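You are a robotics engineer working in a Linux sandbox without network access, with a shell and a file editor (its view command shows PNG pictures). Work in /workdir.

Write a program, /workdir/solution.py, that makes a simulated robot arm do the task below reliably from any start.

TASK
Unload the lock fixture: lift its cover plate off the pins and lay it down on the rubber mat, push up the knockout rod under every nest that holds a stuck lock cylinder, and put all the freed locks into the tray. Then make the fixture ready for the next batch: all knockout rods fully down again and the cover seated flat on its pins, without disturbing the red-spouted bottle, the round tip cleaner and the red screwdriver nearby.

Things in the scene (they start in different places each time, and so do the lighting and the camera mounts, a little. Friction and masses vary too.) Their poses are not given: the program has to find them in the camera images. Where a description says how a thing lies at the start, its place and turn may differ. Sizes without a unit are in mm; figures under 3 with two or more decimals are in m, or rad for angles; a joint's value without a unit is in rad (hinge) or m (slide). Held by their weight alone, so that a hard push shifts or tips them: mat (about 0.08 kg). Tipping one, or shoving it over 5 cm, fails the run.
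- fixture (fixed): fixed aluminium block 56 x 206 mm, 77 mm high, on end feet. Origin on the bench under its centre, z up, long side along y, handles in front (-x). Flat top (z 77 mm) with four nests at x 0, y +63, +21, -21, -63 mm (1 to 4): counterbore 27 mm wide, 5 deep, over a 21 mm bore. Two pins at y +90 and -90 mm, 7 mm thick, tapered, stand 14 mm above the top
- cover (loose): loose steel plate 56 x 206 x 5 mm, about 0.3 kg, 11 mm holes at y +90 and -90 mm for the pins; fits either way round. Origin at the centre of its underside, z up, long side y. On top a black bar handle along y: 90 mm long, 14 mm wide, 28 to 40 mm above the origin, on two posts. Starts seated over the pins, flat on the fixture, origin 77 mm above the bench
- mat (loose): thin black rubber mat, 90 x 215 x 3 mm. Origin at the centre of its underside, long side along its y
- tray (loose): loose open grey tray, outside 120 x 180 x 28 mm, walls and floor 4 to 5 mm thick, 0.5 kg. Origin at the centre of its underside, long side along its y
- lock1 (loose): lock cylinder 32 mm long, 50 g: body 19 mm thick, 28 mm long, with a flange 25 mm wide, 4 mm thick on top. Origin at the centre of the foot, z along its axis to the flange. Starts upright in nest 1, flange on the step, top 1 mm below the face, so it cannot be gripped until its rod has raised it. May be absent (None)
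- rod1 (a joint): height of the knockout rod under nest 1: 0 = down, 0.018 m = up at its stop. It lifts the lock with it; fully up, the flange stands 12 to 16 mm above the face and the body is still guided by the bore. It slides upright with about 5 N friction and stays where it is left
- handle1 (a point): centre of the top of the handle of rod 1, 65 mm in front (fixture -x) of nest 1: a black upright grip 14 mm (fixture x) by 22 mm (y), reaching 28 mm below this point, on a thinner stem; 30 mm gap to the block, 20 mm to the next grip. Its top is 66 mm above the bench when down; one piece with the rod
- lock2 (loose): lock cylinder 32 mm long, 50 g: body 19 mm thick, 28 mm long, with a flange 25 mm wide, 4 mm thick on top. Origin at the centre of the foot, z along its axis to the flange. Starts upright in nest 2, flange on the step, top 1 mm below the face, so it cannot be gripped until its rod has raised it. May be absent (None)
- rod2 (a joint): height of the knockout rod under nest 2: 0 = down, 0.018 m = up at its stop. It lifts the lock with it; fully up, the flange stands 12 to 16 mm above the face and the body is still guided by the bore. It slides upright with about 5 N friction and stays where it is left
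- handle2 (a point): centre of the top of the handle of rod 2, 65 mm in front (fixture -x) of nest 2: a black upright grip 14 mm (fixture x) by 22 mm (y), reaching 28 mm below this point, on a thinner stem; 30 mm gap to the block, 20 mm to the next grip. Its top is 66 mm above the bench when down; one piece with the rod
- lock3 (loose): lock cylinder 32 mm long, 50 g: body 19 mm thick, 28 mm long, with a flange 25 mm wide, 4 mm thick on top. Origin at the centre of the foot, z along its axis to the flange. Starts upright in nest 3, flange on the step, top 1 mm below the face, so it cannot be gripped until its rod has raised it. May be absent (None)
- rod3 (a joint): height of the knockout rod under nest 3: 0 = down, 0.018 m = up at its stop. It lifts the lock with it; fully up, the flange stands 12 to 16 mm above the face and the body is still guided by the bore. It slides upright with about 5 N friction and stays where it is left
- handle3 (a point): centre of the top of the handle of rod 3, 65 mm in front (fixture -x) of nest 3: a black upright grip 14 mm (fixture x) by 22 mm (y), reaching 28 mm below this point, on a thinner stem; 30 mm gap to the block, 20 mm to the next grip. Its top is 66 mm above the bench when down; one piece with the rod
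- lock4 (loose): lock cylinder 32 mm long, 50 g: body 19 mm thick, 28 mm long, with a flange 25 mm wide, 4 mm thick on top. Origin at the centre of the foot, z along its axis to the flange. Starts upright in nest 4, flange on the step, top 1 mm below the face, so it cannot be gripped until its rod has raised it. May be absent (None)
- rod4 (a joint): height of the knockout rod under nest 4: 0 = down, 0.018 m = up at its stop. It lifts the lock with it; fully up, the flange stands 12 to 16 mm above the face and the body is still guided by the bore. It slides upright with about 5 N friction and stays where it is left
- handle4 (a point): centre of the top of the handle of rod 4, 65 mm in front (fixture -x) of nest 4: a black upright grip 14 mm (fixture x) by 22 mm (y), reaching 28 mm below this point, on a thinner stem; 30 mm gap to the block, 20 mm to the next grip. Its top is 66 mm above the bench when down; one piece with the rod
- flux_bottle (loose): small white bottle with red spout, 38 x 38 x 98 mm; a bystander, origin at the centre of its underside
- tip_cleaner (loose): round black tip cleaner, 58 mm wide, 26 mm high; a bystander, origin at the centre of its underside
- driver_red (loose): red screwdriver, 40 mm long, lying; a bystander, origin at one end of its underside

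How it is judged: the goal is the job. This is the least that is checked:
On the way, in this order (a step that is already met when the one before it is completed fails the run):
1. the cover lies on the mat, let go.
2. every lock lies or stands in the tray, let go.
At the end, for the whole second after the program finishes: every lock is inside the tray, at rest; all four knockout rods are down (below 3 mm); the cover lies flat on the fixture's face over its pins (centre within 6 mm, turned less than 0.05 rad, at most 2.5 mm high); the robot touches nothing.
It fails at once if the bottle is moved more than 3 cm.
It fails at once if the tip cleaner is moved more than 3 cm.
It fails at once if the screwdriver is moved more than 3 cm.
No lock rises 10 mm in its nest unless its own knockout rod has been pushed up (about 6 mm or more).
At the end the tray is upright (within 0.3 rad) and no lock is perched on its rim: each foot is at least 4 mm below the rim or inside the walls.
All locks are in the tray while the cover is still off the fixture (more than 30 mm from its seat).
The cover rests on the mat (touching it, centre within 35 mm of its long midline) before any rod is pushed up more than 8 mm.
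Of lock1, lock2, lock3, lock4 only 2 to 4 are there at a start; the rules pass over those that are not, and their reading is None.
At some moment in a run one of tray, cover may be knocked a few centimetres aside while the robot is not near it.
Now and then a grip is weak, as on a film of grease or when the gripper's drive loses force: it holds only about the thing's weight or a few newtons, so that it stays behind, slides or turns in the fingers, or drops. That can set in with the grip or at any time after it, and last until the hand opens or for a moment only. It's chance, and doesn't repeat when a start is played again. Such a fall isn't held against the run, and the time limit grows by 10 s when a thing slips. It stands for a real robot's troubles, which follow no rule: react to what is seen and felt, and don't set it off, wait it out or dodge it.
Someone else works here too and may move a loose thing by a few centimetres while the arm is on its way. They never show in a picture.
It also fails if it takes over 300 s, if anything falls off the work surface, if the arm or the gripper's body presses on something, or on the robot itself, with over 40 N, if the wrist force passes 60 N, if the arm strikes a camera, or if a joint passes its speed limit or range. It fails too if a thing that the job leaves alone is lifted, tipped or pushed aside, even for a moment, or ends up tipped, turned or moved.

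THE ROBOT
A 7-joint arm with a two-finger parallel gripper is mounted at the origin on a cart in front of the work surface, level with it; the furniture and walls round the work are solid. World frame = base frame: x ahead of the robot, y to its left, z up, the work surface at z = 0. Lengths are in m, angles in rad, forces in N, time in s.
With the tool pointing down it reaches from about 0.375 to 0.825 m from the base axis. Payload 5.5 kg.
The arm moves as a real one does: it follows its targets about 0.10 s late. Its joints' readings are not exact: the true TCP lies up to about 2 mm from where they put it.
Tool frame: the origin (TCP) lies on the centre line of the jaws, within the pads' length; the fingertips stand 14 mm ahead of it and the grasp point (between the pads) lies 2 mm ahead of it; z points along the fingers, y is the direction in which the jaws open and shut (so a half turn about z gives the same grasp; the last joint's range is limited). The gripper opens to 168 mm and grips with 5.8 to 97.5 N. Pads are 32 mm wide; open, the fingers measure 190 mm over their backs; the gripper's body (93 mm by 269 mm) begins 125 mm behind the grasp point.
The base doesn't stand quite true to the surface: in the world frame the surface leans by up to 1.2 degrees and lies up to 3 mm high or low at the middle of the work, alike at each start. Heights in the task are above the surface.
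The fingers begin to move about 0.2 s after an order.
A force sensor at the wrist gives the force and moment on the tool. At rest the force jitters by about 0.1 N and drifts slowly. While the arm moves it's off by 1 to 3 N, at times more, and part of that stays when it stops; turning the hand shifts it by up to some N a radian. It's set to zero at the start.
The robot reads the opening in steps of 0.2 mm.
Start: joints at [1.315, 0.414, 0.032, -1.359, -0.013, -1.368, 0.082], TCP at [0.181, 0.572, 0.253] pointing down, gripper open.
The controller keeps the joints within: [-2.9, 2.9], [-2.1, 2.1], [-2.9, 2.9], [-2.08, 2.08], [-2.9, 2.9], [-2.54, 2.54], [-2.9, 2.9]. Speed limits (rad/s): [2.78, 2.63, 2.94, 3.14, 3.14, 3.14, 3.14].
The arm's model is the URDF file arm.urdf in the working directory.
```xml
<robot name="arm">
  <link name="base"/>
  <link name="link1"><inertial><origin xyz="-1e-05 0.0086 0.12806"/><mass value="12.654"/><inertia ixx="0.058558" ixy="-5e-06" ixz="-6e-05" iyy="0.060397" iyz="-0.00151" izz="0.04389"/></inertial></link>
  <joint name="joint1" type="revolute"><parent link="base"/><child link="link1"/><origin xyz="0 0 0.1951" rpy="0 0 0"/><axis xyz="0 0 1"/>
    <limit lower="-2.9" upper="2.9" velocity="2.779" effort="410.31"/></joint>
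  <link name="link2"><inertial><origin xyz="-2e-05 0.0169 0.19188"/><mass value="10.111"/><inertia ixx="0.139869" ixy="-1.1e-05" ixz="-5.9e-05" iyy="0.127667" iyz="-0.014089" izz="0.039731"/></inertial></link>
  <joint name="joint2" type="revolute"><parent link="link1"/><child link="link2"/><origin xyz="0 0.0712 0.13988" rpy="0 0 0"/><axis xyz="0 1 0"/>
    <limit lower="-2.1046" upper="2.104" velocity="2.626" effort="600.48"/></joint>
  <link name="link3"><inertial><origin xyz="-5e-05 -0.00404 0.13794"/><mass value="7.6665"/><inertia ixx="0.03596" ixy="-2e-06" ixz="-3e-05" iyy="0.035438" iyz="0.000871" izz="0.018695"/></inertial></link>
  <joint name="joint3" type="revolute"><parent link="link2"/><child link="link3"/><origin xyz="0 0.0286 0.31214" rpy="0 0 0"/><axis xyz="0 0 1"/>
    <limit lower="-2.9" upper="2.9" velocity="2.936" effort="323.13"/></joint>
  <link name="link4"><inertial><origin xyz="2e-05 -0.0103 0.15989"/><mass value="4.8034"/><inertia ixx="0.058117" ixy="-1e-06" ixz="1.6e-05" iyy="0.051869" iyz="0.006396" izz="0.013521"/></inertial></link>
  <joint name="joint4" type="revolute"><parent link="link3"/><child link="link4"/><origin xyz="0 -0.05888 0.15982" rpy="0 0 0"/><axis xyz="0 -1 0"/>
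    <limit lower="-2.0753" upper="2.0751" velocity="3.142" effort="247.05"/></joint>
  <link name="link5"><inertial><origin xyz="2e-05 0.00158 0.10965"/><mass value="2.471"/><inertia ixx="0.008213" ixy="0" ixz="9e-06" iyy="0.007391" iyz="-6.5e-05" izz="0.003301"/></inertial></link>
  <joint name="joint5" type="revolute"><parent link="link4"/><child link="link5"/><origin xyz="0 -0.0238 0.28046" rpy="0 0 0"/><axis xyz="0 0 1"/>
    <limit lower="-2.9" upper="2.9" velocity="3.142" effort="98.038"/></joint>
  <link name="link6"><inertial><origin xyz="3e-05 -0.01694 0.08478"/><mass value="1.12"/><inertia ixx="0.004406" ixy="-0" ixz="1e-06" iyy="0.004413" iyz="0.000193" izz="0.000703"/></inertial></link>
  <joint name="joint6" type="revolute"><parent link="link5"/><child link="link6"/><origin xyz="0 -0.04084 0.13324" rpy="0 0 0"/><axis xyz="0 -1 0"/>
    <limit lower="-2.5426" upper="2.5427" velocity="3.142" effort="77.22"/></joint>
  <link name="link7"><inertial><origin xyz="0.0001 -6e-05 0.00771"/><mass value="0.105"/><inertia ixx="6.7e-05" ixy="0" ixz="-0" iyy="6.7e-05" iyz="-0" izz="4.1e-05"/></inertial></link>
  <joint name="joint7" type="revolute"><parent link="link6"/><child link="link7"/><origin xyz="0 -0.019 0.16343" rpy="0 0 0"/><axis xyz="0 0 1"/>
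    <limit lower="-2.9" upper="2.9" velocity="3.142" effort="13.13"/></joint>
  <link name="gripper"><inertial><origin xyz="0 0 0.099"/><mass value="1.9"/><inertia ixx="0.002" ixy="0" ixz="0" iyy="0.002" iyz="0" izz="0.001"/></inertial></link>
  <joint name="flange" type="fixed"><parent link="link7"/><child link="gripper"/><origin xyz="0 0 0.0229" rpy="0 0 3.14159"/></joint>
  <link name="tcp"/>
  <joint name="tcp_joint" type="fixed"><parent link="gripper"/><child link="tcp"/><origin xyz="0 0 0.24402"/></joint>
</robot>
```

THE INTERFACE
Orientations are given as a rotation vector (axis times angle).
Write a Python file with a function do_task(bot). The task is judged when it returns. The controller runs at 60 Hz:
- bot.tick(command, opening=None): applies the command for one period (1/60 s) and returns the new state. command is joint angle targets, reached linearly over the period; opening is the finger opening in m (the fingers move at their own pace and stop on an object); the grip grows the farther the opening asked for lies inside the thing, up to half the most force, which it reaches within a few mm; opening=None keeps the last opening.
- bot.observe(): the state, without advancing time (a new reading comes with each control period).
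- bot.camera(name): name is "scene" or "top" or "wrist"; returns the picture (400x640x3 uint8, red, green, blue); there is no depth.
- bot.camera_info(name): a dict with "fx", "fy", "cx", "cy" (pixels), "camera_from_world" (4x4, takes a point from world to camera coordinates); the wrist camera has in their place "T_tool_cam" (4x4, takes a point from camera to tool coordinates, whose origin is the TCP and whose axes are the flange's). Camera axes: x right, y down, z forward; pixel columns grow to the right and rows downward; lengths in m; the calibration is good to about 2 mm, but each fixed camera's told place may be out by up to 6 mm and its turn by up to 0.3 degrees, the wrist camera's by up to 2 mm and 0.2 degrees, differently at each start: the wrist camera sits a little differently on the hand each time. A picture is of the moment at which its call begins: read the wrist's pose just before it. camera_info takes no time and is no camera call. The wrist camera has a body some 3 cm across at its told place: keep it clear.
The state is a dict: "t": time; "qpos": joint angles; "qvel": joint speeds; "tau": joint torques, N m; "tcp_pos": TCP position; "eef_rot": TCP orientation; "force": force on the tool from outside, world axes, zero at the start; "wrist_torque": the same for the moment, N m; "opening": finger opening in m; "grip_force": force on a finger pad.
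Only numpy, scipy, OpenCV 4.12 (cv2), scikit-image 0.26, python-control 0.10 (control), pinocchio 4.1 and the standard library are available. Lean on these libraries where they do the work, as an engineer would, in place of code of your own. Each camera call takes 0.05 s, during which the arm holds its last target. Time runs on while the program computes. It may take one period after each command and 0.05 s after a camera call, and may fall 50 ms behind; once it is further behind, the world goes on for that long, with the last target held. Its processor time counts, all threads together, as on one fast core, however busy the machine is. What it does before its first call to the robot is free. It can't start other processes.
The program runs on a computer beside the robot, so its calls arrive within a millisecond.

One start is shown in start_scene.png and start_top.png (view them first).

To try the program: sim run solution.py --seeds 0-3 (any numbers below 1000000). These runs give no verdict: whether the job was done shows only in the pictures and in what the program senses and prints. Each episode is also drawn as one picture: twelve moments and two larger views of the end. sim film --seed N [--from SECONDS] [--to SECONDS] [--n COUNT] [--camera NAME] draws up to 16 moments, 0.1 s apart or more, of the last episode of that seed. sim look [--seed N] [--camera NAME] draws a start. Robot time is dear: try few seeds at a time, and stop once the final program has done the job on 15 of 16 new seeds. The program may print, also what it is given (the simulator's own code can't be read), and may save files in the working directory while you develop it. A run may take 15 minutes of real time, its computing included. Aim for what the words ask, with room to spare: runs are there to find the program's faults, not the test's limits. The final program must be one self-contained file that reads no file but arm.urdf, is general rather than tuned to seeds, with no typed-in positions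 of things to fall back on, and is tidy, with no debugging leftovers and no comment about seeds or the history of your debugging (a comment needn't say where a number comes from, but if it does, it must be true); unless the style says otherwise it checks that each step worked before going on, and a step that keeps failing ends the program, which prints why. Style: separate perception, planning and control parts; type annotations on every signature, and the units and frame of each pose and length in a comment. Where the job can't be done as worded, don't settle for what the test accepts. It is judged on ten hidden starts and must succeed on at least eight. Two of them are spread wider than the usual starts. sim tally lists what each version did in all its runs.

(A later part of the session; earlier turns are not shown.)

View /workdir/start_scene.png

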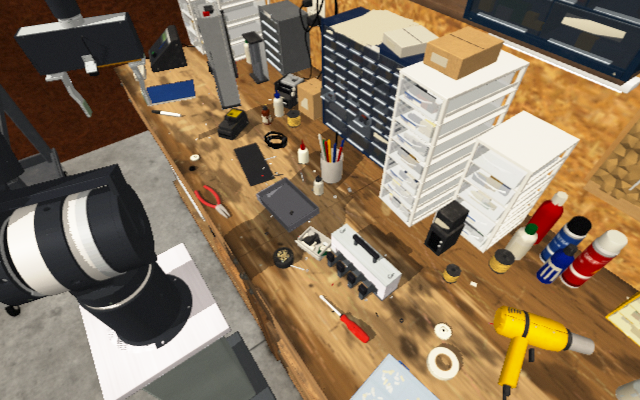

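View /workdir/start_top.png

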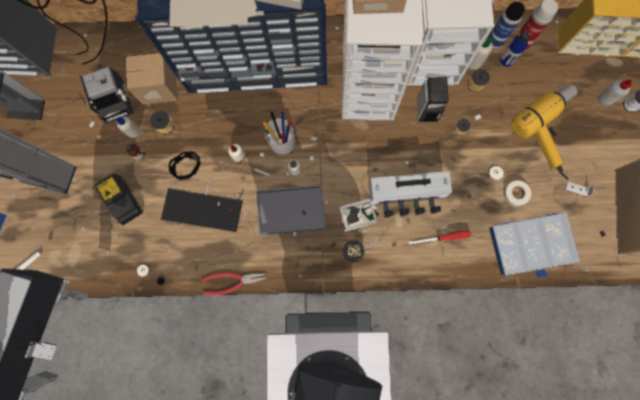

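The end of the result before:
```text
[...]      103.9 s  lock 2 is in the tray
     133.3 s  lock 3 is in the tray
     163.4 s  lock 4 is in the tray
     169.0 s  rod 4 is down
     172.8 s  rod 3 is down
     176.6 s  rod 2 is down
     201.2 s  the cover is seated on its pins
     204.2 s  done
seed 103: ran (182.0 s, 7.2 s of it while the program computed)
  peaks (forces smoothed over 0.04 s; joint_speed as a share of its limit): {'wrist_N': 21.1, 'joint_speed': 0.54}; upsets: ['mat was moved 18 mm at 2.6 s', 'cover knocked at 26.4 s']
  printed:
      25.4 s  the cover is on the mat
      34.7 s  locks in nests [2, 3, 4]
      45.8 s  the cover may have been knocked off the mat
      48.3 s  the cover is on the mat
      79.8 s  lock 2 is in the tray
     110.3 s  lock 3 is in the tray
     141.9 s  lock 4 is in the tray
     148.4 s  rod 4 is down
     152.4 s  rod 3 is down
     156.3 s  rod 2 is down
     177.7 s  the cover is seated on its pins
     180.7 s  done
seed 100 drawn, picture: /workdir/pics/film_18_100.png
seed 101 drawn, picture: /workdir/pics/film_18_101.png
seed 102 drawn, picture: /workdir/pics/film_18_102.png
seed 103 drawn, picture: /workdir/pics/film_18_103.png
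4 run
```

```bash
cd /workdir; sim film --seed 100 --from 10.5 --to 16.2 --n 16 --camera wrist
```

View /workdir/pics/film_18_100.png

```text
picture: /workdir/pics/part_0_100.png
```

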